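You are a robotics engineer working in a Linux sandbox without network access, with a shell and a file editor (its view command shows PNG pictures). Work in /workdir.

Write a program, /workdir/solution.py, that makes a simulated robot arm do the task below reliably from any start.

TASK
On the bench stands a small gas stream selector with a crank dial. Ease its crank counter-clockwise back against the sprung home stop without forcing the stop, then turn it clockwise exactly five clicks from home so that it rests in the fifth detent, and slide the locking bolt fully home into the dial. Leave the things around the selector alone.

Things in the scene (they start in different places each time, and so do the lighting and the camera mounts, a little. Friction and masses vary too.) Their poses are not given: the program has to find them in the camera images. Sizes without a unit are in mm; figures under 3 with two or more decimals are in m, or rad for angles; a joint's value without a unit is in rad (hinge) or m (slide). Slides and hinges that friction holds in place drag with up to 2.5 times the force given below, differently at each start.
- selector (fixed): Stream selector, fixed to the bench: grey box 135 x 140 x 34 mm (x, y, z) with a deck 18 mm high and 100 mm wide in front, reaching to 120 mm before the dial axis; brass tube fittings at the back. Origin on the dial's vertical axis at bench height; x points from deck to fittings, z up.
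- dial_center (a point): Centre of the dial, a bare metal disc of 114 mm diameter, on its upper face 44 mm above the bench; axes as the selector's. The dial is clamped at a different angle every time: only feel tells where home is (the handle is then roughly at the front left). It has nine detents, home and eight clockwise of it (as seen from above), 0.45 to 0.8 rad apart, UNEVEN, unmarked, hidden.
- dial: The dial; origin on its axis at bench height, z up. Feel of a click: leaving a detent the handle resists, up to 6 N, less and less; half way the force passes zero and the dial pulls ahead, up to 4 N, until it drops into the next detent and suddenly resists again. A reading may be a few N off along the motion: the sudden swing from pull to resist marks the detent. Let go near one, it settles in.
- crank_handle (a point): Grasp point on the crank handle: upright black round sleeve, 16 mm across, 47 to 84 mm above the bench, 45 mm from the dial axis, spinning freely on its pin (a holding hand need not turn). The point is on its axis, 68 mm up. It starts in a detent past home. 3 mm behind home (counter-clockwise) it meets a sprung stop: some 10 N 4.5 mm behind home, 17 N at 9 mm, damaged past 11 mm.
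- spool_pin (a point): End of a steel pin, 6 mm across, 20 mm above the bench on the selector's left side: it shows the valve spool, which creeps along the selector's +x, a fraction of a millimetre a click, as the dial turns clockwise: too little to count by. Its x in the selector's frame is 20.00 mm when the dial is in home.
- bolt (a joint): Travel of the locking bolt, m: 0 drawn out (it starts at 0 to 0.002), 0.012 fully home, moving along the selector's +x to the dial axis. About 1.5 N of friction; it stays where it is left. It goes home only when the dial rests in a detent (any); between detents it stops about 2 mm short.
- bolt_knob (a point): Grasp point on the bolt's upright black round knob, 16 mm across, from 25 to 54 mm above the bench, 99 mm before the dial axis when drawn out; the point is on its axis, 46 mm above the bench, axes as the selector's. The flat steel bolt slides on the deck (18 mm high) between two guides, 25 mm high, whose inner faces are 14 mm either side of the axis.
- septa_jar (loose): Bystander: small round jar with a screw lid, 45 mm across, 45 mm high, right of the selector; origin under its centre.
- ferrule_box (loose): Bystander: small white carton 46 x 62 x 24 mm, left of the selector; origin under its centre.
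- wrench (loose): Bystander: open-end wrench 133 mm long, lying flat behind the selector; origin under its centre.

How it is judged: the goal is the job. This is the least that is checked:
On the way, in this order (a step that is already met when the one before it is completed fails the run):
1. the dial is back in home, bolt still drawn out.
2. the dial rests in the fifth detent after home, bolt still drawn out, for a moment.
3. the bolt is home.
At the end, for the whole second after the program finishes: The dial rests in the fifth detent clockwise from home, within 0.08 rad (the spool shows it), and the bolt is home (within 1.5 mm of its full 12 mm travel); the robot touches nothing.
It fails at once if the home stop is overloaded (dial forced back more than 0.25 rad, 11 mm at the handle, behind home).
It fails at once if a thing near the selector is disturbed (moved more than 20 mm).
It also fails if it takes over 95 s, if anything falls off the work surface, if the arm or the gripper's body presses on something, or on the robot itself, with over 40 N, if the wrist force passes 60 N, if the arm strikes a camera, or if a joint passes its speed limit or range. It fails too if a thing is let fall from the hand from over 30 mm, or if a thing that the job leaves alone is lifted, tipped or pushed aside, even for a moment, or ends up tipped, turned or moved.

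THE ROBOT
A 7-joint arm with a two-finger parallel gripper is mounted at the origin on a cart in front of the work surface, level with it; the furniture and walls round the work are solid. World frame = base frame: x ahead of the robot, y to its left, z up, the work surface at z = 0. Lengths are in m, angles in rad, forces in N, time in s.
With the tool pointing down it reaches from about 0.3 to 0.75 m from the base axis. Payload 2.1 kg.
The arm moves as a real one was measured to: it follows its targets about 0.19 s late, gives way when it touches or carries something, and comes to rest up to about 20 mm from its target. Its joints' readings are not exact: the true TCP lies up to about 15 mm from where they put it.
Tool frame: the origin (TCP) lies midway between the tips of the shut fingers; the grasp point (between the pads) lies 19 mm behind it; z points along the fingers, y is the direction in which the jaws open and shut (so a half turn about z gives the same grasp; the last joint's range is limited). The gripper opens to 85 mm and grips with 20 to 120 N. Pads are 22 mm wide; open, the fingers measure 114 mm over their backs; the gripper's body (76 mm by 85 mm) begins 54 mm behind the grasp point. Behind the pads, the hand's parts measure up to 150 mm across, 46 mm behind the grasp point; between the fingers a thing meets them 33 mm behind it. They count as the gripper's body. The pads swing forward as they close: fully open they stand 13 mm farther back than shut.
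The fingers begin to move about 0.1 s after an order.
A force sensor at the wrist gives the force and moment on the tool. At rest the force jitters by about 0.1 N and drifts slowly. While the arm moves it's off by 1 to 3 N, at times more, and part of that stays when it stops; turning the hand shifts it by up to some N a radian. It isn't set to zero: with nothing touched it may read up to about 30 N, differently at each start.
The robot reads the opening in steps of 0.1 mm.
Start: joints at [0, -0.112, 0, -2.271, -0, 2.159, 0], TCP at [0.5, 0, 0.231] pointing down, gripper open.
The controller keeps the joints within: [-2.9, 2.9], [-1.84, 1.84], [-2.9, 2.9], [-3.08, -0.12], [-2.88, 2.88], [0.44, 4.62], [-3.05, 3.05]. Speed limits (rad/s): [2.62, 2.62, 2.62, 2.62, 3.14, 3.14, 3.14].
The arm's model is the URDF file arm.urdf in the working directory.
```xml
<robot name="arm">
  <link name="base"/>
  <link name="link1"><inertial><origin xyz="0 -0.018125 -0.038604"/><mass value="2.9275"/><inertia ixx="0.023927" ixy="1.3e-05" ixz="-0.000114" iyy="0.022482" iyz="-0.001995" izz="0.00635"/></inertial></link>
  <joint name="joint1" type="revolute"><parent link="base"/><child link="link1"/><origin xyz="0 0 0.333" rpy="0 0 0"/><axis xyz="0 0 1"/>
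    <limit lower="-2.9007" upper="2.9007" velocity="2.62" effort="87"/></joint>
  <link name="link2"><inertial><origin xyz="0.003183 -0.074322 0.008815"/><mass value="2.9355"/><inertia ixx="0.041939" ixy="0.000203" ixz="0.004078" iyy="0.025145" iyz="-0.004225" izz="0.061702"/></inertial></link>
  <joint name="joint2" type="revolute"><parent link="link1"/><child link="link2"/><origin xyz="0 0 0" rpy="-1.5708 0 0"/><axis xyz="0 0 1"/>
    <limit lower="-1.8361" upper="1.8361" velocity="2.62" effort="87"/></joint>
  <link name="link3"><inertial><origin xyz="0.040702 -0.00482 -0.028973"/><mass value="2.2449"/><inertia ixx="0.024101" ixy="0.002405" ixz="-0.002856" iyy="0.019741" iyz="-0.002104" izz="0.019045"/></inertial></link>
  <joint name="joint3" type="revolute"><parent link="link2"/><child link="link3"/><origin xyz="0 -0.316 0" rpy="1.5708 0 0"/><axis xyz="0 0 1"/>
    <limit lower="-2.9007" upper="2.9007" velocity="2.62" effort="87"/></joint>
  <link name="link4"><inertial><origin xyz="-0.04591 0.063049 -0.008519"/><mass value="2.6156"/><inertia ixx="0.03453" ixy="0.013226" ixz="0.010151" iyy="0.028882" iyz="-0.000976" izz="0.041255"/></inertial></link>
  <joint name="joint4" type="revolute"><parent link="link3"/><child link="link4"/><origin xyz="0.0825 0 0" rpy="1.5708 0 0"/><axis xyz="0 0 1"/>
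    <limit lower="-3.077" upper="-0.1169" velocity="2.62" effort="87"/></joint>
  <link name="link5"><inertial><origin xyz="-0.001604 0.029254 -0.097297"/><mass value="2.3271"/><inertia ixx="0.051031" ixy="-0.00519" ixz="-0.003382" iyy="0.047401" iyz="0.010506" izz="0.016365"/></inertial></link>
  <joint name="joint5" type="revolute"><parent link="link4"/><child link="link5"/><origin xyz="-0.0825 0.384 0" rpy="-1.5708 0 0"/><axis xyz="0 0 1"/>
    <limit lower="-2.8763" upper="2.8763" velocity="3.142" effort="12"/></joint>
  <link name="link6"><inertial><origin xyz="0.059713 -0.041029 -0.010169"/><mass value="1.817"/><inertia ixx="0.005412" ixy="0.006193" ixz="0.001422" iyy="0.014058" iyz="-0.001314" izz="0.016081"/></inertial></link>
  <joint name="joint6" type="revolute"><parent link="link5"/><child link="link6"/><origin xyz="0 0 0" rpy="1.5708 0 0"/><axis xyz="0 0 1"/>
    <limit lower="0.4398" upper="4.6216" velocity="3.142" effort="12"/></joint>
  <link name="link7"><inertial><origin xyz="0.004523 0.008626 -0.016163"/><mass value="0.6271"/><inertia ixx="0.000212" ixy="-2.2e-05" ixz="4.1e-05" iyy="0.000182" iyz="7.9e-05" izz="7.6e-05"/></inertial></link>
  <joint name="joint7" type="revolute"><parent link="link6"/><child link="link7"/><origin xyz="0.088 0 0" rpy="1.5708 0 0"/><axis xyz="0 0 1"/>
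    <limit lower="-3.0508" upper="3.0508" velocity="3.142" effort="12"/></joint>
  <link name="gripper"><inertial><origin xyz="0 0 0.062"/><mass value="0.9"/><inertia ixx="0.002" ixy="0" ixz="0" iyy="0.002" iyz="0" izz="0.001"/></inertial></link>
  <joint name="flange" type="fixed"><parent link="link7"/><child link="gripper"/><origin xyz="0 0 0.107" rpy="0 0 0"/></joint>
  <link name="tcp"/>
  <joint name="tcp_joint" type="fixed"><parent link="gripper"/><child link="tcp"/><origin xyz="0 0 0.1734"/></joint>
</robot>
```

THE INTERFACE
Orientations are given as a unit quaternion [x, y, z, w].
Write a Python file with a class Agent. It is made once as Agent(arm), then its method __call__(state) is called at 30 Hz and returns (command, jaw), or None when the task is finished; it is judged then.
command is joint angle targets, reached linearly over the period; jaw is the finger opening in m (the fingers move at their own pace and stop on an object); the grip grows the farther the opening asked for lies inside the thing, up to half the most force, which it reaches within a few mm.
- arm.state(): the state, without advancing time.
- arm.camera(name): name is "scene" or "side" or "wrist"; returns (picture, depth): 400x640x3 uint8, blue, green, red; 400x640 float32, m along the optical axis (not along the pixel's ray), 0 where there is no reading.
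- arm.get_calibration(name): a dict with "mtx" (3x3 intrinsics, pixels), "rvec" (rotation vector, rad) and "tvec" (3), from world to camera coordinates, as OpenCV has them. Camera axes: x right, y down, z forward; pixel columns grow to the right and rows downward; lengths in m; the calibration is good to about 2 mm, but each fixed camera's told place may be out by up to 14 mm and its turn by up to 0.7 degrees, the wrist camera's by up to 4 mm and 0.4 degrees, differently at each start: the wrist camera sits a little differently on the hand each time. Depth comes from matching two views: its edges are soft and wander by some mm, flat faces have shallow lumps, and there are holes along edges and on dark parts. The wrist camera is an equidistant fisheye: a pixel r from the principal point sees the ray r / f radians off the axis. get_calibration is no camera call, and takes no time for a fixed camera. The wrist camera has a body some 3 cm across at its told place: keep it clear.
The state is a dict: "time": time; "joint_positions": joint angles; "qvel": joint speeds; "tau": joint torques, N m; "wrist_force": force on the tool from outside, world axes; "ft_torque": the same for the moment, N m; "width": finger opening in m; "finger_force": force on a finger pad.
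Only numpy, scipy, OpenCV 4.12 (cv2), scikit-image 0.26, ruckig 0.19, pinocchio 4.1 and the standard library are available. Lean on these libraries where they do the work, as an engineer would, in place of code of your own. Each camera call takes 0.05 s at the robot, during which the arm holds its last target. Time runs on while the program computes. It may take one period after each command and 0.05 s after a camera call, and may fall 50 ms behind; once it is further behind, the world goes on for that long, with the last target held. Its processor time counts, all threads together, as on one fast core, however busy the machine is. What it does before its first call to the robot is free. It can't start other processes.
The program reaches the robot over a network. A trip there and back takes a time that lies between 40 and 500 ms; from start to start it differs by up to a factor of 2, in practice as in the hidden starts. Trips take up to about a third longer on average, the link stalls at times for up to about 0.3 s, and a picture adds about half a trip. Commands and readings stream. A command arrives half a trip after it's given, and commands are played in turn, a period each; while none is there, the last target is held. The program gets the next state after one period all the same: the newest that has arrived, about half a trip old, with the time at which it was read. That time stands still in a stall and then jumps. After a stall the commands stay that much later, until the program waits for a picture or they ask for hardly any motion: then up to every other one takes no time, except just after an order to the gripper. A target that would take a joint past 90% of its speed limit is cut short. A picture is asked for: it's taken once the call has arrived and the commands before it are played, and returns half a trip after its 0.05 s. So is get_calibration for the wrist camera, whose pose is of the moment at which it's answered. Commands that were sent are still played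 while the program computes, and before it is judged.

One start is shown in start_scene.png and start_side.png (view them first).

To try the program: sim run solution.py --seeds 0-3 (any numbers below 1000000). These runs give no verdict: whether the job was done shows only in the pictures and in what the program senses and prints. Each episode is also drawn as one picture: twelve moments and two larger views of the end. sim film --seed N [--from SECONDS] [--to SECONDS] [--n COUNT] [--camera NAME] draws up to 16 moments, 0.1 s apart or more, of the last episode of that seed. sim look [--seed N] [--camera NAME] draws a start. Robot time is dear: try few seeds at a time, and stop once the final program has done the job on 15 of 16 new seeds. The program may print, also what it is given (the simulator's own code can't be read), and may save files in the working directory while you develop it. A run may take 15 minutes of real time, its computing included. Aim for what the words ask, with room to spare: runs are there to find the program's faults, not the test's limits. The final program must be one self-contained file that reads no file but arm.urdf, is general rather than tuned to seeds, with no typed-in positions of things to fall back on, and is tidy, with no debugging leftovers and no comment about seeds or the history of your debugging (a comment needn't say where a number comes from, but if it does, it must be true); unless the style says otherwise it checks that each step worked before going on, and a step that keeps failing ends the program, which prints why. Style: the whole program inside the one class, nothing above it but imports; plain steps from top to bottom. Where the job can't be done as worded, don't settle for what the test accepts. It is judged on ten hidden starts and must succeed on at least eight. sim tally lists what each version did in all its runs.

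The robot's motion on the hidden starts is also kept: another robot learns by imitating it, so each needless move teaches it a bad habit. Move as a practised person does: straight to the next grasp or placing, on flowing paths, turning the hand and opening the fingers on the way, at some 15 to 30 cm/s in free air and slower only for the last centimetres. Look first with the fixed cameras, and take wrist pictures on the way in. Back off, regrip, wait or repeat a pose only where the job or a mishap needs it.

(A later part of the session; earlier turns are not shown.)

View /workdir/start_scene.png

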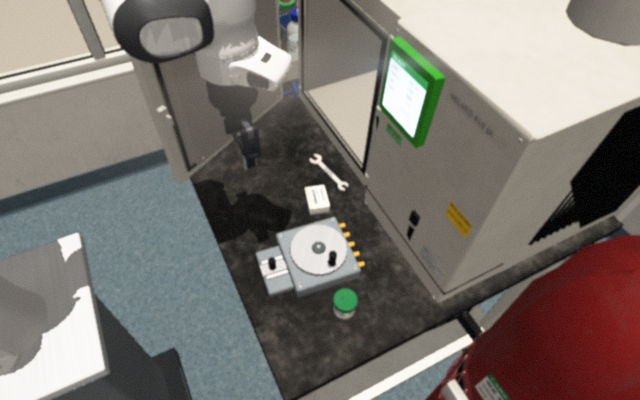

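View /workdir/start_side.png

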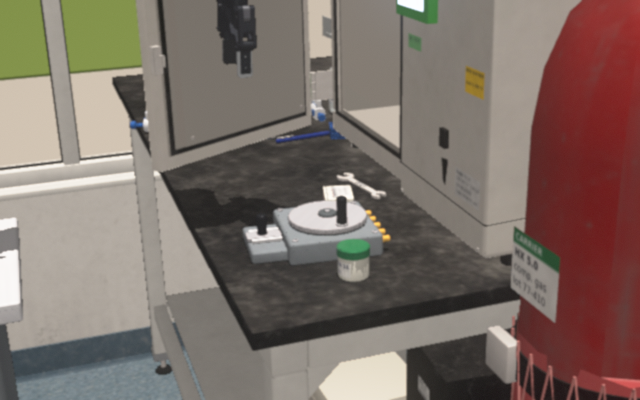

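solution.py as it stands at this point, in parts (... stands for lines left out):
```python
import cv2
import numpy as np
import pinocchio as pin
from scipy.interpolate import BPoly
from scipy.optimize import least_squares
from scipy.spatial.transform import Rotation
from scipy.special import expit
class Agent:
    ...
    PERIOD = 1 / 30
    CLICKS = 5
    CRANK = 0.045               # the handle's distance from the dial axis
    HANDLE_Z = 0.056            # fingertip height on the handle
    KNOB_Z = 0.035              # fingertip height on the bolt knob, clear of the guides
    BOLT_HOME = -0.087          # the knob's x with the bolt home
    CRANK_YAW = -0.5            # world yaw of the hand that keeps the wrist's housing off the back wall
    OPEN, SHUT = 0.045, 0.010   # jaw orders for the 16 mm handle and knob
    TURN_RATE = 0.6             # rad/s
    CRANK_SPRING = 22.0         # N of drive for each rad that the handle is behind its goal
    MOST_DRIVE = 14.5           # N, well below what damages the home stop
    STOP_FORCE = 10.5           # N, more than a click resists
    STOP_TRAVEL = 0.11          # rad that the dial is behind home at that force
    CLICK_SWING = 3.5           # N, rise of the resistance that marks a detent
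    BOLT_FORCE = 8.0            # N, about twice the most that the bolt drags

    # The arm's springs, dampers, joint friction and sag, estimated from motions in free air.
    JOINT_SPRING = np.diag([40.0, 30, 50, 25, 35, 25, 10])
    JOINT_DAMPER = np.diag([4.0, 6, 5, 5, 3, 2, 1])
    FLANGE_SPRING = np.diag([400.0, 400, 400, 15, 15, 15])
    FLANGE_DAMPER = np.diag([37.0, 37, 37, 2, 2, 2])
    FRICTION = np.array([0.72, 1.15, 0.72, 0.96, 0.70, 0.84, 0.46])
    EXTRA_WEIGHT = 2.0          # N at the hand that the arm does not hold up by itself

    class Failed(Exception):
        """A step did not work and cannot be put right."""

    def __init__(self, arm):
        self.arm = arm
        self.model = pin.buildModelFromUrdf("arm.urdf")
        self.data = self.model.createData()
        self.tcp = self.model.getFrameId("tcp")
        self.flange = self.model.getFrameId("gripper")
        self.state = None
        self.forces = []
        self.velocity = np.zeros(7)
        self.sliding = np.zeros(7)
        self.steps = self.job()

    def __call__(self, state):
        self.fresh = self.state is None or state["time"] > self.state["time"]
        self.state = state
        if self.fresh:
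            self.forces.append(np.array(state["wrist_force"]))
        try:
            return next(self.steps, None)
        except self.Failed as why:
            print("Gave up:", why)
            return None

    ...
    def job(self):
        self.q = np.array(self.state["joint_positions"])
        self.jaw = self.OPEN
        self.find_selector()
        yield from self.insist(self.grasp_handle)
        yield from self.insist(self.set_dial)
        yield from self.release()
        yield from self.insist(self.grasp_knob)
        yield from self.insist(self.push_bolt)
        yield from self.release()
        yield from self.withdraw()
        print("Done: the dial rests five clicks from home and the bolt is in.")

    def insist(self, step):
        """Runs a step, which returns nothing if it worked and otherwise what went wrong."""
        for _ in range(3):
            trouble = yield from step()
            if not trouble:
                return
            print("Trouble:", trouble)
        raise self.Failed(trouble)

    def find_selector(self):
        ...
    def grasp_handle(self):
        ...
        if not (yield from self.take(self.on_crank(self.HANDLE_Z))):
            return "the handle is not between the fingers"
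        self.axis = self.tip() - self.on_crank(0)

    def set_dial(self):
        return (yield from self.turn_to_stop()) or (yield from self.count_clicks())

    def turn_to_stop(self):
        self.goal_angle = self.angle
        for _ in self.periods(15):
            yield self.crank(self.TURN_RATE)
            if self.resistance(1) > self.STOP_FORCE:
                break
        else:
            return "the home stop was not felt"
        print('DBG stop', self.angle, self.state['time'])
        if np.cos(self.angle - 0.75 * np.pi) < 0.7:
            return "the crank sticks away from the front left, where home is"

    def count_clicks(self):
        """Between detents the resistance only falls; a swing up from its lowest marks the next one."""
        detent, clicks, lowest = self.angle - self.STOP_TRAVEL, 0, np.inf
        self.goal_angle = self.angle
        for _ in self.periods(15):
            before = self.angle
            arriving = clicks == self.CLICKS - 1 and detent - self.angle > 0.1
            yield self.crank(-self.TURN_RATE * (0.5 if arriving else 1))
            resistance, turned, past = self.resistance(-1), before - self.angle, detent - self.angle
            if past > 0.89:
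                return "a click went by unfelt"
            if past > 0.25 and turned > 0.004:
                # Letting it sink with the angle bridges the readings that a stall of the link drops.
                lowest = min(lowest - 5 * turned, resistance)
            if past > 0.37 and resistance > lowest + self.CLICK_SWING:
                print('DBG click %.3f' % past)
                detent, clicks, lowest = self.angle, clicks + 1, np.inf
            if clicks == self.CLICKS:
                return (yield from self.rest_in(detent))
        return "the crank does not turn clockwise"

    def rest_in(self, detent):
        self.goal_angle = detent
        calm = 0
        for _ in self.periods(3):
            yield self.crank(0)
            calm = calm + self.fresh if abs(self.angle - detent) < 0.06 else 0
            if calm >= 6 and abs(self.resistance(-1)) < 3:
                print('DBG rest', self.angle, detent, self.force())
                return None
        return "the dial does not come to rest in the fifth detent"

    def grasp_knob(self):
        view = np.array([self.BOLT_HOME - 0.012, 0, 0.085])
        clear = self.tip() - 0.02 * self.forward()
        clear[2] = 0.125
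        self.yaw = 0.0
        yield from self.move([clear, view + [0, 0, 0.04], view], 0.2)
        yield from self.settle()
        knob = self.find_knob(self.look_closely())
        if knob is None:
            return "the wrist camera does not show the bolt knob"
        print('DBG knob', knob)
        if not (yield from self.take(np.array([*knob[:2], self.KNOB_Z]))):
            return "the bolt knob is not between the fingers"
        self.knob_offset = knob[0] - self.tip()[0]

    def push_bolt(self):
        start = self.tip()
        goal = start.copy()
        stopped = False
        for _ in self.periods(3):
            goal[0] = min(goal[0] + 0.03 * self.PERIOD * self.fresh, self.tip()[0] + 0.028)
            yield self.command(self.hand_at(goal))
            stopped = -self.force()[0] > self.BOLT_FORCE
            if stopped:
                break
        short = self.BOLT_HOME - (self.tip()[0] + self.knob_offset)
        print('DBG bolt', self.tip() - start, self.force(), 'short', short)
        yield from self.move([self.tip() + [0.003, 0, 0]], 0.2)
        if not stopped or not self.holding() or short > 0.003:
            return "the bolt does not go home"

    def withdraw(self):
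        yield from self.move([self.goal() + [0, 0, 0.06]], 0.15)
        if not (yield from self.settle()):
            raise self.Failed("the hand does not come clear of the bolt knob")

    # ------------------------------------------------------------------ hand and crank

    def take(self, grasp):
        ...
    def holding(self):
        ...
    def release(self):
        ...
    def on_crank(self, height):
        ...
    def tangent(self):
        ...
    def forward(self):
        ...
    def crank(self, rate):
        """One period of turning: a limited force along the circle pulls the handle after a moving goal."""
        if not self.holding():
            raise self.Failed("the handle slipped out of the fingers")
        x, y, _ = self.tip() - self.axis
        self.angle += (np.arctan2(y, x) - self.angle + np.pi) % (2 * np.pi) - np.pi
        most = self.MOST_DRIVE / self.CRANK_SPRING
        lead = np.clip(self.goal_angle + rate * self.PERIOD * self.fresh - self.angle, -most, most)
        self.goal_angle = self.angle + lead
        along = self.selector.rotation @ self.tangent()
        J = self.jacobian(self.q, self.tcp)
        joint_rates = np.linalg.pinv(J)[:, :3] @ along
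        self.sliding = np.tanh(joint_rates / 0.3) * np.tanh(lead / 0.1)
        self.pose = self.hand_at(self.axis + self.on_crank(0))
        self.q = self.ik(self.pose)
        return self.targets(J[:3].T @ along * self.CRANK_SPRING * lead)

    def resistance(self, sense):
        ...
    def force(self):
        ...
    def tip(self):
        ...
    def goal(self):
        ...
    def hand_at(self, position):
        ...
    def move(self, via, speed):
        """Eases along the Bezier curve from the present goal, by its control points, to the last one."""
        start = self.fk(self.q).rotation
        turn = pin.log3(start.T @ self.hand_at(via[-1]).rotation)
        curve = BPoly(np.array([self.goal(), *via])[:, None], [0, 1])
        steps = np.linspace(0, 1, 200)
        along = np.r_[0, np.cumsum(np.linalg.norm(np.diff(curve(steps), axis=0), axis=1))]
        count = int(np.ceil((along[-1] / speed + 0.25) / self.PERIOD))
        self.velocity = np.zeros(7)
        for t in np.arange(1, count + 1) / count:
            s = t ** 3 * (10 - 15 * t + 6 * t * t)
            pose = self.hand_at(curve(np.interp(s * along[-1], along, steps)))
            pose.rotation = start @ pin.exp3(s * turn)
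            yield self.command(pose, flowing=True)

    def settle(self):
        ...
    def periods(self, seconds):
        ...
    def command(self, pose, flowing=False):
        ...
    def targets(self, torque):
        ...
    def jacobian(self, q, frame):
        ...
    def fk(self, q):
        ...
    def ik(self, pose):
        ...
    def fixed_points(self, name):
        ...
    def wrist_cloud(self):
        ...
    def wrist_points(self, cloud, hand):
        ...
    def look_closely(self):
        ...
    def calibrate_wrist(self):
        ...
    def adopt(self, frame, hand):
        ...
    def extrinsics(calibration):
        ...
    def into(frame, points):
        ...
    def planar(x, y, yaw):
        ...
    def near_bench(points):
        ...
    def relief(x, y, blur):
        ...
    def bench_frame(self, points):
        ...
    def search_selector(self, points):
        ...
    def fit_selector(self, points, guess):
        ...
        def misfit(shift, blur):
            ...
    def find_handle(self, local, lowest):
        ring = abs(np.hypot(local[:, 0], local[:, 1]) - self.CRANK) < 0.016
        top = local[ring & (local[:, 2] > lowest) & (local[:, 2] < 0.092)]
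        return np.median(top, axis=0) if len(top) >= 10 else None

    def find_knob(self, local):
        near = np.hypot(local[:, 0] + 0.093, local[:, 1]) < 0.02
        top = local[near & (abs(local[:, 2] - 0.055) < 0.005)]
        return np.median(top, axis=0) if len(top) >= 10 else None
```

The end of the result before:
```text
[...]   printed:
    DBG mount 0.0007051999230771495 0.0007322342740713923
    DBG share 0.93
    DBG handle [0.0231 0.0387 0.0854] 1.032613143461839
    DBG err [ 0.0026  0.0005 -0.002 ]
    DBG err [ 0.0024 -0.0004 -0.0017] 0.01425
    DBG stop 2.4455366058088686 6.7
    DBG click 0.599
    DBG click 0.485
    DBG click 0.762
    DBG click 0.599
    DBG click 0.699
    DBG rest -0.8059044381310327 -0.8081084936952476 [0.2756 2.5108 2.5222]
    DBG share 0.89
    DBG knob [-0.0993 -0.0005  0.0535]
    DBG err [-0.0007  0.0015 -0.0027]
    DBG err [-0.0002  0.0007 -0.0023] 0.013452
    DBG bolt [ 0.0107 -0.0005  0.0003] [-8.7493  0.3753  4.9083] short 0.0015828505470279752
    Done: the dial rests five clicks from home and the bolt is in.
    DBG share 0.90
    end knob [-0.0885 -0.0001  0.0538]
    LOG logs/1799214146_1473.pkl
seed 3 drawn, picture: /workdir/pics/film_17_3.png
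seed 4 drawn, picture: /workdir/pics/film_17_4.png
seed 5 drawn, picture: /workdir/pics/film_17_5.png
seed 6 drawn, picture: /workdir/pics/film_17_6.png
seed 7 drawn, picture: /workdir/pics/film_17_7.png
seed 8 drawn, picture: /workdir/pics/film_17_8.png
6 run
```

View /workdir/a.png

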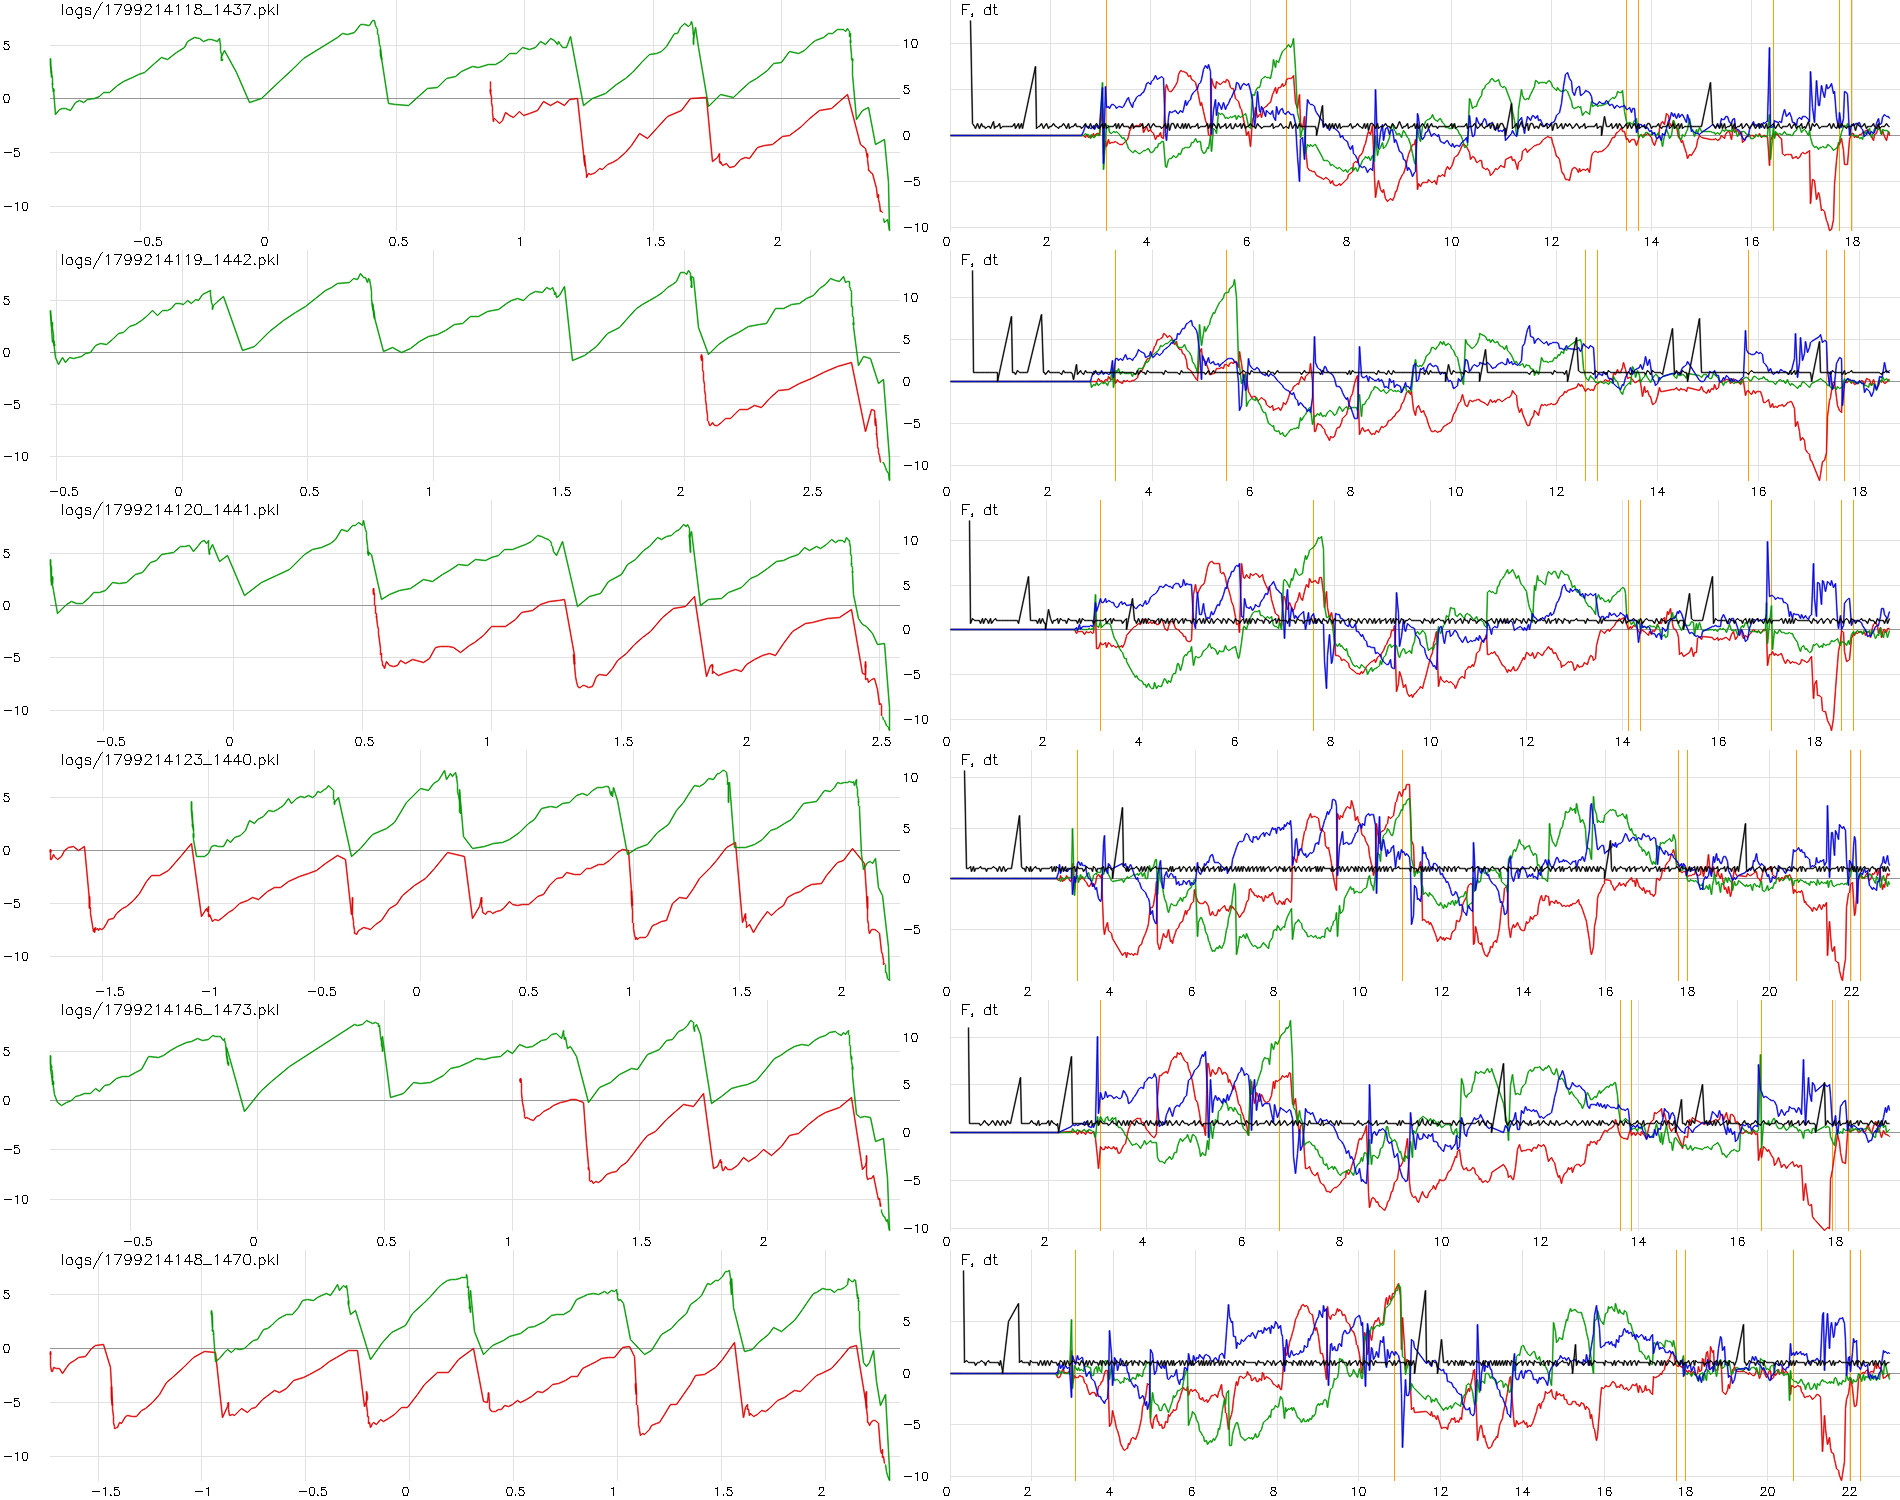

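```bash
cd /workdir; cat > t6.py <<'E'
import pickle,glob,numpy as np,pinocchio as pin,cv2
from solution import Agent
from scipy.ndimage import map_coordinates
np.set_printoptions(precision=2,suppress=True,linewidth=170)
o=[]
for f in sorted(glob.glob('logs/*')):
    d=pickle.load(open(f,'rb'));a=Agent(None);a.mount=pin.SE3(d['mount']);K=d['K'];L=d['L'];ph=np.array(d['ph']);x=L[ph=='push_bolt',1];out=[(x.max()-x[0])*1e3]
    for k in(-2,-1):
        P,H=d['views'][k];H=pin.SE3(H);W=a.wrist_points(P.astype(float),H);F,s=a.fit_selector(W,pin.SE3(d['sel']))
        T=a.mount*H.inverse()*F;g=d['pics'][k].mean(2)
        def prof(y,z,x0,x1):
            xs=np.arange(x0,x1,.0001);p=np.c_[xs,0*xs+y,0*xs+z]@T.rotation.T+T.translation
            r=np.hypot(p[:,0],p[:,1]);uv=p[:,:2]/r[:,None]*np.arctan2(r,p[:,2])[:,None]*K[0,0]+K[:2,2]
            return xs,map_coordinates(g,uv.T[::-1],order=1)
        kn=a.find_knob(a.into(F,W))
        xs,v=prof(kn[1],.054,kn[0],kn[0]+.016);e=xs[np.gradient(cv2.GaussianBlur(v,(1,0),0,sigmaY=5).ravel()).argmax()]-.008
        dk=np.mean([(lambda xs,v:xs[np.gradient(cv2.GaussianBlur(v,(1,0),0,sigmaY=5).ravel()).argmax()])(*prof(y,.018,-.127,-.113)) for y in(-.04,-.03,.03,.04)])
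        out+=[kn[0]*1e3,e*1e3,dk*1e3,(e-dk-.12)*1e3]
        o.append(cv2.resize(d['pics'][k][130:300,230:410],None,fx=1.7,fy=1.7))
    print(np.array(out),'pred',round(out[2]+out[0],2),round(out[4]+out[0],2))
cv2.imwrite('a.png',np.vstack([np.hstack(o[0::2]),np.hstack(o[1::2])]))
E
python t6.py
```

View /workdir/a.png

```text
[  11.04 -100.9  -100.3  -122.93  -97.38  -88.1   -88.5  -122.38  -86.13] pred -89.26 -86.34
[  11.26 -100.18 -100.48 -120.43 -100.05  -89.11  -88.21 -121.5   -86.71] pred -89.22 -88.8
[  11.87 -100.66 -100.66 -120.3  -100.36  -89.17  -88.07 -120.13  -87.95] pred -88.79 -88.49
[  10.87  -99.72  -99.52 -122.45  -97.07  -89.18  -88.18 -121.08  -87.11] pred -88.64 -86.19
[  10.69  -99.26  -99.66 -121.65  -98.01  -88.5   -88.6  -121.    -87.6 ] pred -88.97 -87.32
[   9.98  -98.21  -98.91 -122.43  -96.48  -88.78  -88.38 -121.55  -86.83] pred -88.93 -86.5
```

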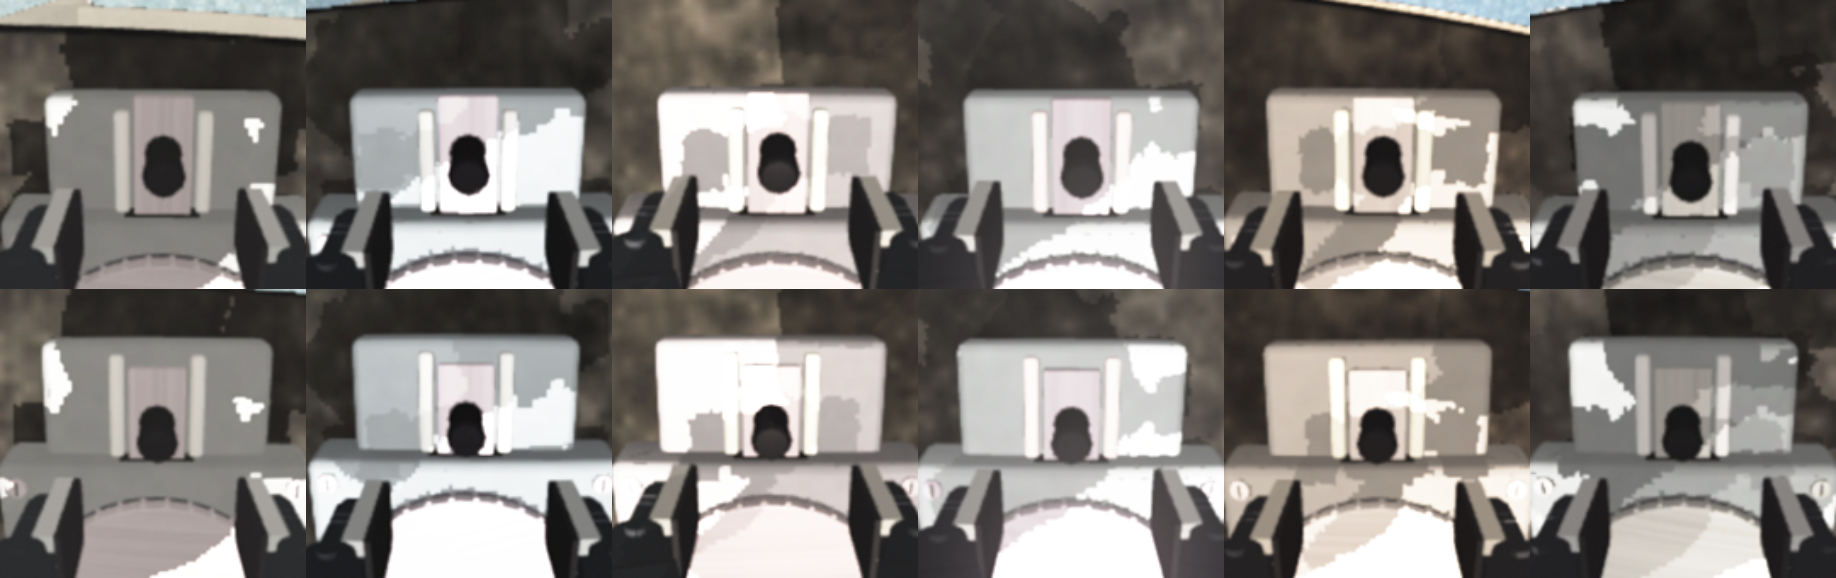

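```bash
cd /workdir; python - <<'E'
s=open('solution.py').read()
s=''.join(l for l in s.splitlines(True) if 'DBG' not in l)
def rep(x,y):
    global s
    assert x in s,x
    s=s.replace(x,y)
rep('''    class Failed(Exception):
        """A step did not work and cannot be put right."""

''','')
s=s.replace('self.Failed','RuntimeError')
rep('''        yield from self.release()
        yield from self.withdraw()
        print("Done: the dial rests five clicks from home and the bolt is in.")''','''        yield from self.withdraw()
        print("Done.")''')
rep('''            print("Trouble:", trouble)
''','''            print("Trouble:", trouble)
        if self.jaw == self.SHUT:
            yield from self.withdraw()
''')
rep('''    def withdraw(self):
''','''    def withdraw(self):
        yield from self.release()
''')
rep("the hand does not come clear of the bolt knob","the hand does not come clear of the selector")
a=s.index('    def turn_to_stop');b=s.index('    def rest_in')
s=s[:a]+'''    def turn_to_stop(self):
        self.goal_angle = self.angle
        for _ in self.periods(14):
            yield self.crank(self.TURN_RATE)
            front_left = np.cos(self.angle - 0.75 * np.pi) > 0.5
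            if front_left and self.resistance(1) > self.STOP_FORCE:
                return None
        return "the home stop was not felt"

    def count_clicks(self):
        """Between detents the resistance only falls; a swing up from its lowest marks the next one."""
        detents, lowest = [self.angle - self.STOP_TRAVEL], np.inf
        self.goal_angle = self.angle
        for _ in self.periods(12):
            before = self.angle
            arriving = len(detents) == self.CLICKS and detents[-1] - self.angle > 0.1
            yield self.crank(-self.TURN_RATE * (0.5 if arriving else 1))
            resistance, turned, past = self.resistance(-1), before - self.angle, detents[-1] - self.angle
            if past > self.WIDEST_CLICK:
                return "a click went by unfelt"
            if past > 0.25 and turned > 0.004:
                # Letting it sink with the angle bridges the readings that a stall of the link drops.
                lowest = min(lowest - 5 * turned, resistance)
            if past > self.NARROWEST_CLICK and resistance > lowest + self.CLICK_SWING:
                detents, lowest = detents + [self.angle], np.inf
            if len(detents) > self.CLICKS:
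                print("Clicks felt at", np.round(detents[0] - np.array(detents[1:]), 2), "rad from home.")
                return (yield from self.rest_in(detents[-1]))
        return "the crank does not turn clockwise"

'''+s[b:]
rep("marks a detent\n","marks a detent\n    NARROWEST_CLICK, WIDEST_CLICK = 0.37, 0.89  # rad, the detents' spacing with some slack\n")
rep('''        self.knob_offset = knob[0] - self.tip()[0]
''','''        # From this side the depth picture puts the knob about 2 mm too far from the dial.
        self.knob_offset = knob[0] + 0.002 - self.tip()[0]
''')
rep('''        yield from self.move([self.tip() + [0.003, 0, 0]], 0.2)
        if not stopped or not self.holding() or short > 0.003:''','''        print(f"Bolt pushed {1000 * (self.tip() - start)[0]:.1f} mm, to {1000 * short:.1f} mm from home.")
        yield from self.move([self.tip() + [0.003, 0, 0]], 0.2)
        if not stopped or not self.holding() or short > 0.0015:''')
rep("len(top) >= 10 else None\n\n","len(top) >= 6 else None\n\n")
rep("        self.velocity = np.zeros(7)\n        self.sliding","        self.sliding")
open('solution.py','w').write(s)
E
cat solution.py
```

```text
import cv2
import numpy as np
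import pinocchio as pin
from scipy.interpolate import BPoly
from scipy.optimize import least_squares
from scipy.spatial.transform import Rotation
from scipy.special import expit


class Agent:
    """Homes the selector's crank, turns it five clicks by feel and slides the bolt in.

    The steps are generators that yield one command per period. Positions are those of the
    fingertips in the selector's frame, unless they are called world positions.
    """

    PERIOD = 1 / 30
    CLICKS = 5
    CRANK = 0.045               # the handle's distance from the dial axis
    HANDLE_Z = 0.056            # fingertip height on the handle
    KNOB_Z = 0.035              # fingertip height on the bolt knob, clear of the guides
    BOLT_HOME = -0.087          # the knob's x with the bolt home
    CRANK_YAW = -0.5            # world yaw of the hand that keeps the wrist's housing off the back wall
    OPEN, SHUT = 0.045, 0.010   # jaw orders for the 16 mm handle and knob
    TURN_RATE = 0.6             # rad/s
    CRANK_SPRING = 22.0         # N of drive for each rad that the handle is behind its goal
    MOST_DRIVE = 14.5           # N, well below what damages the home stop
    STOP_FORCE = 10.5           # N, more than a click resists
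    STOP_TRAVEL = 0.11          # rad that the dial is behind home at that force
    CLICK_SWING = 3.5           # N, rise of the resistance that marks a detent
    NARROWEST_CLICK, WIDEST_CLICK = 0.37, 0.89  # rad, the detents' spacing with some slack
    BOLT_FORCE = 8.0            # N, about twice the most that the bolt drags

    # The arm's springs, dampers, joint friction and sag, estimated from motions in free air.
    JOINT_SPRING = np.diag([40.0, 30, 50, 25, 35, 25, 10])
    JOINT_DAMPER = np.diag([4.0, 6, 5, 5, 3, 2, 1])
    FLANGE_SPRING = np.diag([400.0, 400, 400, 15, 15, 15])
    FLANGE_DAMPER = np.diag([37.0, 37, 37, 2, 2, 2])
    FRICTION = np.array([0.72, 1.15, 0.72, 0.96, 0.70, 0.84, 0.46])
    EXTRA_WEIGHT = 2.0          # N at the hand that the arm does not hold up by itself

    def __init__(self, arm):
        self.arm = arm
        self.model = pin.buildModelFromUrdf("arm.urdf")
        self.data = self.model.createData()
        self.tcp = self.model.getFrameId("tcp")
        self.flange = self.model.getFrameId("gripper")
        self.state = None
        self.forces = []
        self.sliding = np.zeros(7)
        self.steps = self.job()

    def __call__(self, state):
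        self.fresh = self.state is None or state["time"] > self.state["time"]
        self.state = state
        if self.fresh:
            self.forces.append(np.array(state["wrist_force"]))
        try:
            return next(self.steps, None)
        except RuntimeError as why:
            print("Gave up:", why)
            return None

    # ------------------------------------------------------------------ the job

    def job(self):
        self.q = np.array(self.state["joint_positions"])
        self.jaw = self.OPEN
        self.find_selector()
        yield from self.insist(self.grasp_handle)
        yield from self.insist(self.set_dial)
        yield from self.release()
        yield from self.insist(self.grasp_knob)
        yield from self.insist(self.push_bolt)
        yield from self.withdraw()
        print("Done.")

    def insist(self, step):
        """Runs a step, which returns nothing if it worked and otherwise what went wrong."""
        for _ in range(3):
            trouble = yield from step()
            if not trouble:
                return
            print("Trouble:", trouble)
        if self.jaw == self.SHUT:
            yield from self.withdraw()
        raise RuntimeError(trouble)

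    def find_selector(self):
        for name in ("scene", "side", "scene", "side"):
            points = self.fixed_points(name)
            frame, share = self.fit_selector(points, self.search_selector(points))
            handle = self.find_handle(self.into(frame, points), 0.058)
            if share > 0.6 and handle is not None:
                break
        else:
            raise RuntimeError("the fixed cameras do not show the selector and its handle")
        self.angle = np.arctan2(handle[1], handle[0])
        points, hand = self.calibrate_wrist()
        seen, share = self.fit_selector(points, self.search_selector(points))
        if share > 0.8 and np.linalg.norm(seen.translation - frame.translation) < 0.06:
            frame = seen
        self.adopt(frame, hand)
        self.yaw = self.CRANK_YAW - pin.rpy.matrixToRpy(frame.rotation)[2]

    def grasp_handle(self):
        view = self.on_crank(0.130) - 0.015 * self.forward()
        yield from self.move([view + [0, 0, 0.03], view], 0.22)
        yield from self.settle()
        handle = self.find_handle(self.look_closely(), 0.078)
        if handle is None:
            return "the wrist camera does not show the handle"
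        self.angle = np.arctan2(handle[1], handle[0])
        if not (yield from self.take(self.on_crank(self.HANDLE_Z))):
            return "the handle is not between the fingers"
        self.axis = self.tip() - self.on_crank(0)

    def set_dial(self):
        return (yield from self.turn_to_stop()) or (yield from self.count_clicks())

    def turn_to_stop(self):
        self.goal_angle = self.angle
        for _ in self.periods(14):
            yield self.crank(self.TURN_RATE)
            front_left = np.cos(self.angle - 0.75 * np.pi) > 0.5
            if front_left and self.resistance(1) > self.STOP_FORCE:
                return None
        return "the home stop was not felt"

    def count_clicks(self):
        """Between detents the resistance only falls; a swing up from its lowest marks the next one."""
        detents, lowest = [self.angle - self.STOP_TRAVEL], np.inf
        self.goal_angle = self.angle
        for _ in self.periods(12):
            before = self.angle
            arriving = len(detents) == self.CLICKS and detents[-1] - self.angle > 0.1
            yield self.crank(-self.TURN_RATE * (0.5 if arriving else 1))
            resistance, turned, past = self.resistance(-1), before - self.angle, detents[-1] - self.angle
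            if past > self.WIDEST_CLICK:
                return "a click went by unfelt"
            if past > 0.25 and turned > 0.004:
                # Letting it sink with the angle bridges the readings that a stall of the link drops.
                lowest = min(lowest - 5 * turned, resistance)
            if past > self.NARROWEST_CLICK and resistance > lowest + self.CLICK_SWING:
                detents, lowest = detents + [self.angle], np.inf
            if len(detents) > self.CLICKS:
                print("Clicks felt at", np.round(detents[0] - np.array(detents[1:]), 2), "rad from home.")
                return (yield from self.rest_in(detents[-1]))
        return "the crank does not turn clockwise"

    def rest_in(self, detent):
        self.goal_angle = detent
        calm = 0
        for _ in self.periods(3):
            yield self.crank(0)
            calm = calm + self.fresh if abs(self.angle - detent) < 0.06 else 0
            if calm >= 6 and abs(self.resistance(-1)) < 3:
                return None
        return "the dial does not come to rest in the fifth detent"

    def grasp_knob(self):
        view = np.array([self.BOLT_HOME - 0.012, 0, 0.085])
        clear = self.tip() - 0.02 * self.forward()
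        clear[2] = 0.125
        self.yaw = 0.0
        yield from self.move([clear, view + [0, 0, 0.04], view], 0.2)
        yield from self.settle()
        knob = self.find_knob(self.look_closely())
        if knob is None:
            return "the wrist camera does not show the bolt knob"
        if not (yield from self.take(np.array([*knob[:2], self.KNOB_Z]))):
            return "the bolt knob is not between the fingers"
        # From this side the depth picture puts the knob about 2 mm too far from the dial.
        self.knob_offset = knob[0] + 0.002 - self.tip()[0]

    def push_bolt(self):
        start = self.tip()
        goal = start.copy()
        stopped = False
        for _ in self.periods(3):
            goal[0] = min(goal[0] + 0.03 * self.PERIOD * self.fresh, self.tip()[0] + 0.028)
            yield self.command(self.hand_at(goal))
            stopped = -self.force()[0] > self.BOLT_FORCE
            if stopped:
                break
        short = self.BOLT_HOME - (self.tip()[0] + self.knob_offset)
        print(f"Bolt pushed {1000 * (self.tip() - start)[0]:.1f} mm, to {1000 * short:.1f} mm from home.")
        yield from self.move([self.tip() + [0.003, 0, 0]], 0.2)
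        if not stopped or not self.holding() or short > 0.0015:
            return "the bolt does not go home"

    def withdraw(self):
        yield from self.release()
        yield from self.move([self.goal() + [0, 0, 0.06]], 0.15)
        if not (yield from self.settle()):
            raise RuntimeError("the hand does not come clear of the selector")

    # ------------------------------------------------------------------ hand and crank

    def take(self, grasp):
        """Comes down round an upright peg and grips it. Opens again if that fails."""
        yield from self.move([[*grasp[:2], self.goal()[2]], grasp + [0, 0, 0.03], grasp], 0.12)
        if not (yield from self.settle()):
            return False
        self.zero = np.median(self.forces[-5:], axis=0)
        self.jaw = self.SHUT
        held = 0
        for _ in self.periods(2):
            yield self.command(self.pose)
            held += self.fresh and self.holding()
            if held == 3:
                return True
        yield from self.release()
        return False

    def holding(self):
        return self.state["finger_force"] > 20 and 0.012 < self.state["width"] < 0.019

    def release(self):
        self.jaw = self.OPEN
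        for _ in self.periods(2):
            yield self.command(self.pose)
            if self.state["width"] > 0.02:
                return
        raise RuntimeError("the fingers do not open")

    def on_crank(self, height):
        return np.array([self.CRANK * np.cos(self.angle), self.CRANK * np.sin(self.angle), height])

    def tangent(self):
        return np.array([-np.sin(self.angle), np.cos(self.angle), 0])

    def forward(self):
        return np.array([np.cos(self.yaw), np.sin(self.yaw), 0])

    def crank(self, rate):
        """One period of turning: a limited force along the circle pulls the handle after a moving goal."""
        if not self.holding():
            raise RuntimeError("the handle slipped out of the fingers")
        x, y, _ = self.tip() - self.axis
        self.angle += (np.arctan2(y, x) - self.angle + np.pi) % (2 * np.pi) - np.pi
        most = self.MOST_DRIVE / self.CRANK_SPRING
        lead = np.clip(self.goal_angle + rate * self.PERIOD * self.fresh - self.angle, -most, most)
        self.goal_angle = self.angle + lead
        along = self.selector.rotation @ self.tangent()
        J = self.jacobian(self.q, self.tcp)
        joint_rates = np.linalg.pinv(J)[:, :3] @ along
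        self.sliding = np.tanh(joint_rates / 0.3) * np.tanh(lead / 0.1)
        self.pose = self.hand_at(self.axis + self.on_crank(0))
        self.q = self.ik(self.pose)
        return self.targets(J[:3].T @ along * self.CRANK_SPRING * lead)

    def resistance(self, sense):
        return -sense * self.force() @ self.tangent()

    def force(self):
        return (np.median(self.forces[-3:], axis=0) - self.zero) @ self.selector.rotation

    # ------------------------------------------------------------------ arm motion

    def tip(self):
        return self.selector.actInv(self.fk(self.state["joint_positions"]).translation)

    def goal(self):
        return self.selector.actInv(self.fk(self.q).translation)

    def hand_at(self, position):
        down = pin.rpy.rpyToMatrix(np.pi, 0, self.yaw)
        return pin.SE3(self.upright @ down, self.selector.act(np.asarray(position)))

    def move(self, via, speed):
        """Eases along the Bezier curve from the present goal, by its control points, to the last one."""
        start = self.fk(self.q).rotation
        turn = pin.log3(start.T @ self.hand_at(via[-1]).rotation)
        curve = BPoly(np.array([self.goal(), *via])[:, None], [0, 1])
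        steps = np.linspace(0, 1, 200)
        along = np.r_[0, np.cumsum(np.linalg.norm(np.diff(curve(steps), axis=0), axis=1))]
        count = int(np.ceil((along[-1] / speed + 0.25) / self.PERIOD))
        self.velocity = np.zeros(7)
        for t in np.arange(1, count + 1) / count:
            s = t ** 3 * (10 - 15 * t + 6 * t * t)
            pose = self.hand_at(curve(np.interp(s * along[-1], along, steps)))
            pose.rotation = start @ pin.exp3(s * turn)
            yield self.command(pose, flowing=True)

    def settle(self):
        """Waits until the hand stands at its goal, and tells whether it does."""
        for _ in self.periods(1.5):
            yield self.command(self.pose)
            speed = np.linalg.norm(self.jacobian(self.q, self.tcp)[:3] @ self.state["qvel"])
            if speed < 0.015 and np.linalg.norm(self.tip() - self.goal()) < 0.009:
                return True
        return False

    def periods(self, seconds):
        return range(round(seconds / self.PERIOD))

    def command(self, pose, flowing=False):
        """Targets for a world pose; in a flowing move they also make up for damping and inertia."""
        q = self.ik(pose)
        step = q - self.q
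        self.q, self.pose = q, pose
        self.sliding = np.clip(self.sliding + step / 0.003, -1, 1)
        if not flowing:
            return self.targets(0)
        velocity = step / self.PERIOD
        acceleration = (velocity - self.velocity) / self.PERIOD
        self.velocity = velocity
        J = self.jacobian(q, self.flange)
        damper = self.JOINT_DAMPER + J.T @ self.FLANGE_DAMPER @ J
        return self.targets(damper @ velocity + pin.crba(self.model, self.data, q) @ acceleration)

    def targets(self, torque):
        """The joint goal, set ahead so that the arm's springs give a torque and overcome friction."""
        J = self.jacobian(self.q, self.flange)
        spring = self.JOINT_SPRING + J.T @ self.FLANGE_SPRING @ J
        torque = torque + 0.85 * self.FRICTION * self.sliding + self.EXTRA_WEIGHT * J[2]
        return self.q + np.linalg.solve(spring, torque), self.jaw

    def jacobian(self, q, frame):
        return pin.computeFrameJacobian(self.model, self.data, q, frame, pin.LOCAL_WORLD_ALIGNED).copy()

    def fk(self, q):
        pin.framesForwardKinematics(self.model, self.data, np.asarray(q))
        return self.data.oMf[self.tcp].copy()

    def ik(self, pose):
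        q = self.q.copy()
        for _ in range(3):
            now = self.fk(q)
            error = np.r_[pose.translation - now.translation, pin.log3(pose.rotation @ now.rotation.T)]
            q += np.linalg.lstsq(self.jacobian(q, self.tcp), error, rcond=None)[0]
        return q

    # ------------------------------------------------------------------ cameras

    def fixed_points(self, name):
        calibration = self.arm.get_calibration(name)
        depth = self.arm.camera(name)[1]
        v, u = np.nonzero(depth)
        rays = np.c_[u, v, np.ones(len(u))] @ np.linalg.inv(calibration["mtx"]).T
        return self.near_bench(self.into(self.extrinsics(calibration), rays * depth[v, u, None]))

    def wrist_cloud(self):
        """Points in the wrist camera's frame, less the smear at depth edges, and the hand's world pose."""
        depth = self.arm.camera("wrist")[1]
        state = self.arm.state()
        hand = self.fk(state["joint_positions"] - 0.05 * np.asarray(state["qvel"]))
        step = cv2.morphologyEx(cv2.medianBlur(depth, 3), cv2.MORPH_GRADIENT, np.ones((3, 3)))
        v, u = np.nonzero((step < 0.03 * depth) & (depth < 0.6))
        rays = np.c_[u, v, np.ones(len(u))] @ np.linalg.inv(self.wrist_matrix).T
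        off_axis = np.hypot(rays[:, :1], rays[:, 1:2]).clip(1e-6, 1.5)
        rays[:, :2] *= np.tan(off_axis) / off_axis
        return rays * depth[v, u, None], hand

    def wrist_points(self, cloud, hand):
        return self.near_bench(self.into(self.mount * hand.inverse(), cloud))

    def look_closely(self):
        """Corrects the selector's frame by a wrist picture; returns its points there, none if it misfits."""
        cloud, hand = self.wrist_cloud()
        points = self.wrist_points(cloud, hand)
        frame, share = self.fit_selector(points, self.selector)
        if share < 0.75:
            return np.empty((0, 3))
        self.adopt(frame, hand)
        return self.into(frame, points)

    def calibrate_wrist(self):
        """Takes a first wrist view and corrects the camera's told place by where it sees the pads."""
        calibration = self.arm.get_calibration("wrist")
        self.wrist_matrix = calibration["mtx"]
        cloud, hand = self.wrist_cloud()
        self.mount = self.extrinsics(calibration) * hand
        x, y, z = self.into(self.mount, cloud).T
        half = self.state["width"] / 2
        pads = (abs(z + 0.035) < 0.01) & (abs(x) < 0.02) & (abs(abs(y) - half) < 0.012)
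        faces = [y[pads & (abs(x) < 0.005) & (side * y > 0)] for side in (-1, 1)]
        if min(map(len, faces)) > 30:
            dy = (np.median(faces[0]) + np.median(faces[1])) / 2
            flanks = x[pads & (abs(abs(y - dy) - half - 0.004) < 0.002) & (x < -0.004)]
            dx = np.median(flanks) + 0.011 if len(flanks) > 30 else 0.0
            self.mount = self.mount * self.planar(dx, dy, 0)
        return self.wrist_points(cloud, hand), hand

    def adopt(self, frame, hand):
        """Works from now on in a frame seen from the hand. The bench is level, so the tilt it
        is seen with is the hand's own: it goes into the hand's orientation, not into its paths."""
        level = pin.rpy.rpyToMatrix(0, 0, pin.rpy.matrixToRpy(frame.rotation)[2])
        self.selector = pin.SE3(level, hand.translation - level @ frame.actInv(hand.translation))
        self.upright = frame.rotation.copy()

    @staticmethod
    def extrinsics(calibration):
        return pin.SE3(cv2.Rodrigues(calibration["rvec"])[0], np.ravel(calibration["tvec"]))

    @staticmethod
    def into(frame, points):
        return (points - frame.translation) @ frame.rotation

    @staticmethod
    def planar(x, y, yaw):
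        return pin.SE3(pin.rpy.rpyToMatrix(0, 0, yaw), np.array([x, y, 0.0]))

    @staticmethod
    def near_bench(points):
        x, y, z = points.T
        return points[(x > 0) & (abs(np.hypot(x, y) - 0.55) < 0.25) & (z > -0.04) & (z < 0.12)]

    # ------------------------------------------------------------------ finding the selector

    @staticmethod
    def relief(x, y, blur):
        """Height of the selector's box, deck and dial over a point of its frame."""
        box = expit(np.minimum(np.minimum(x + 0.070, 0.065 - x), 0.070 - abs(y)) / blur)
        deck = expit(np.minimum(np.minimum(x + 0.120, -x), 0.050 - abs(y)) / blur)
        dial = expit((0.057 - np.hypot(x, y)) / blur)
        return 0.034 * box + 0.018 * deck * (1 - box) + 0.010 * dial

    def bench_frame(self, points):
        points = points[::7]
        counts, edges = np.histogram(points[:, 2], np.arange(-0.03, 0.031, 0.005))
        plane = np.array([0, 0, edges[counts.argmax()] + 0.0025])
        design = np.c_[points[:, :2], np.ones(len(points))]
        for band in (0.012, 0.008, 0.005, 0.004, 0.003):
            on = abs(design @ plane - points[:, 2]) < band
            plane = np.linalg.lstsq(design[on], points[on, 2], rcond=None)[0]
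        tilt = Rotation.align_vectors([[-plane[0], -plane[1], 1]], [[0, 0, 1]])[0]
        return pin.SE3(tilt.as_matrix(), np.array([0, 0, plane[2]]))

    def search_selector(self, points):
        """The rough frame at which the relief best matches a height map of the whole bench."""
        cell, half = 0.005, 28
        bench = self.bench_frame(points)
        points = self.into(bench, points)
        corner = points[:, :2].min(axis=0) - half * cell
        cells = np.round((points[:, :2] - corner) / cell).astype(int)
        heights = np.zeros(cells.max(axis=0) + half + 1, np.float32)
        np.maximum.at(heights, tuple(cells.T), points[:, 2])
        x, y = np.mgrid[-half:half + 1, -half:half + 1] * cell
        matches = []
        for yaw in np.arange(-1.5, 1.51, 0.15):
            c, s = np.cos(yaw), np.sin(yaw)
            shape = self.relief(c * x + s * y, c * y - s * x, 0.002).astype(np.float32)
            cost = cv2.matchTemplate(heights, shape, cv2.TM_SQDIFF)
            at = np.array(np.unravel_index(cost.argmin(), cost.shape))
            matches.append((cost.min(), *(corner + (at + half) * cell), yaw))
        return bench * self.planar(*min(matches)[1:])

    def fit_selector(self, points, guess):
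        """The selector's frame near a guess, and the share of its points that agree with it."""
        bench = self.bench_frame(points)
        rough = bench.actInv(guess)
        frame = bench * self.planar(*rough.translation[:2], pin.rpy.matrixToRpy(rough.rotation)[2])
        local = self.into(frame, points)
        local = local[(abs(local[:, 0] + 0.04) < 0.1) & (abs(local[:, 1]) < 0.09) & (local[:, 2] < 0.05)]
        if np.sum(local[:, 2] > 0.028) < 300:
            return frame, 0.0
        local = local[::1 + len(local) // 4000]

        def misfit(shift, blur):
            x, y, z = self.into(self.planar(*shift), local).T
            return self.relief(x, y, blur) - z

        shift = np.zeros(3)
        for blur, scale in ((0.004, 0.008), (0.0012, 0.003)):
            fit = least_squares(misfit, shift, args=(blur,), loss="soft_l1", f_scale=scale,
                                x_scale=[1, 1, 10], xtol=1e-3, ftol=1e-4, max_nfev=15)
            shift = fit.x
        return frame * self.planar(*shift), np.mean(abs(fit.fun) < 0.005)

    def find_handle(self, local, lowest):
        ring = abs(np.hypot(local[:, 0], local[:, 1]) - self.CRANK) < 0.016
        top = local[ring & (local[:, 2] > lowest) & (local[:, 2] < 0.092)]
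        return np.median(top, axis=0) if len(top) >= 6 else None

    def find_knob(self, local):
        near = np.hypot(local[:, 0] + 0.093, local[:, 1]) < 0.02
        top = local[near & (abs(local[:, 2] - 0.055) < 0.005)]
        return np.median(top, axis=0) if len(top) >= 10 else None
```

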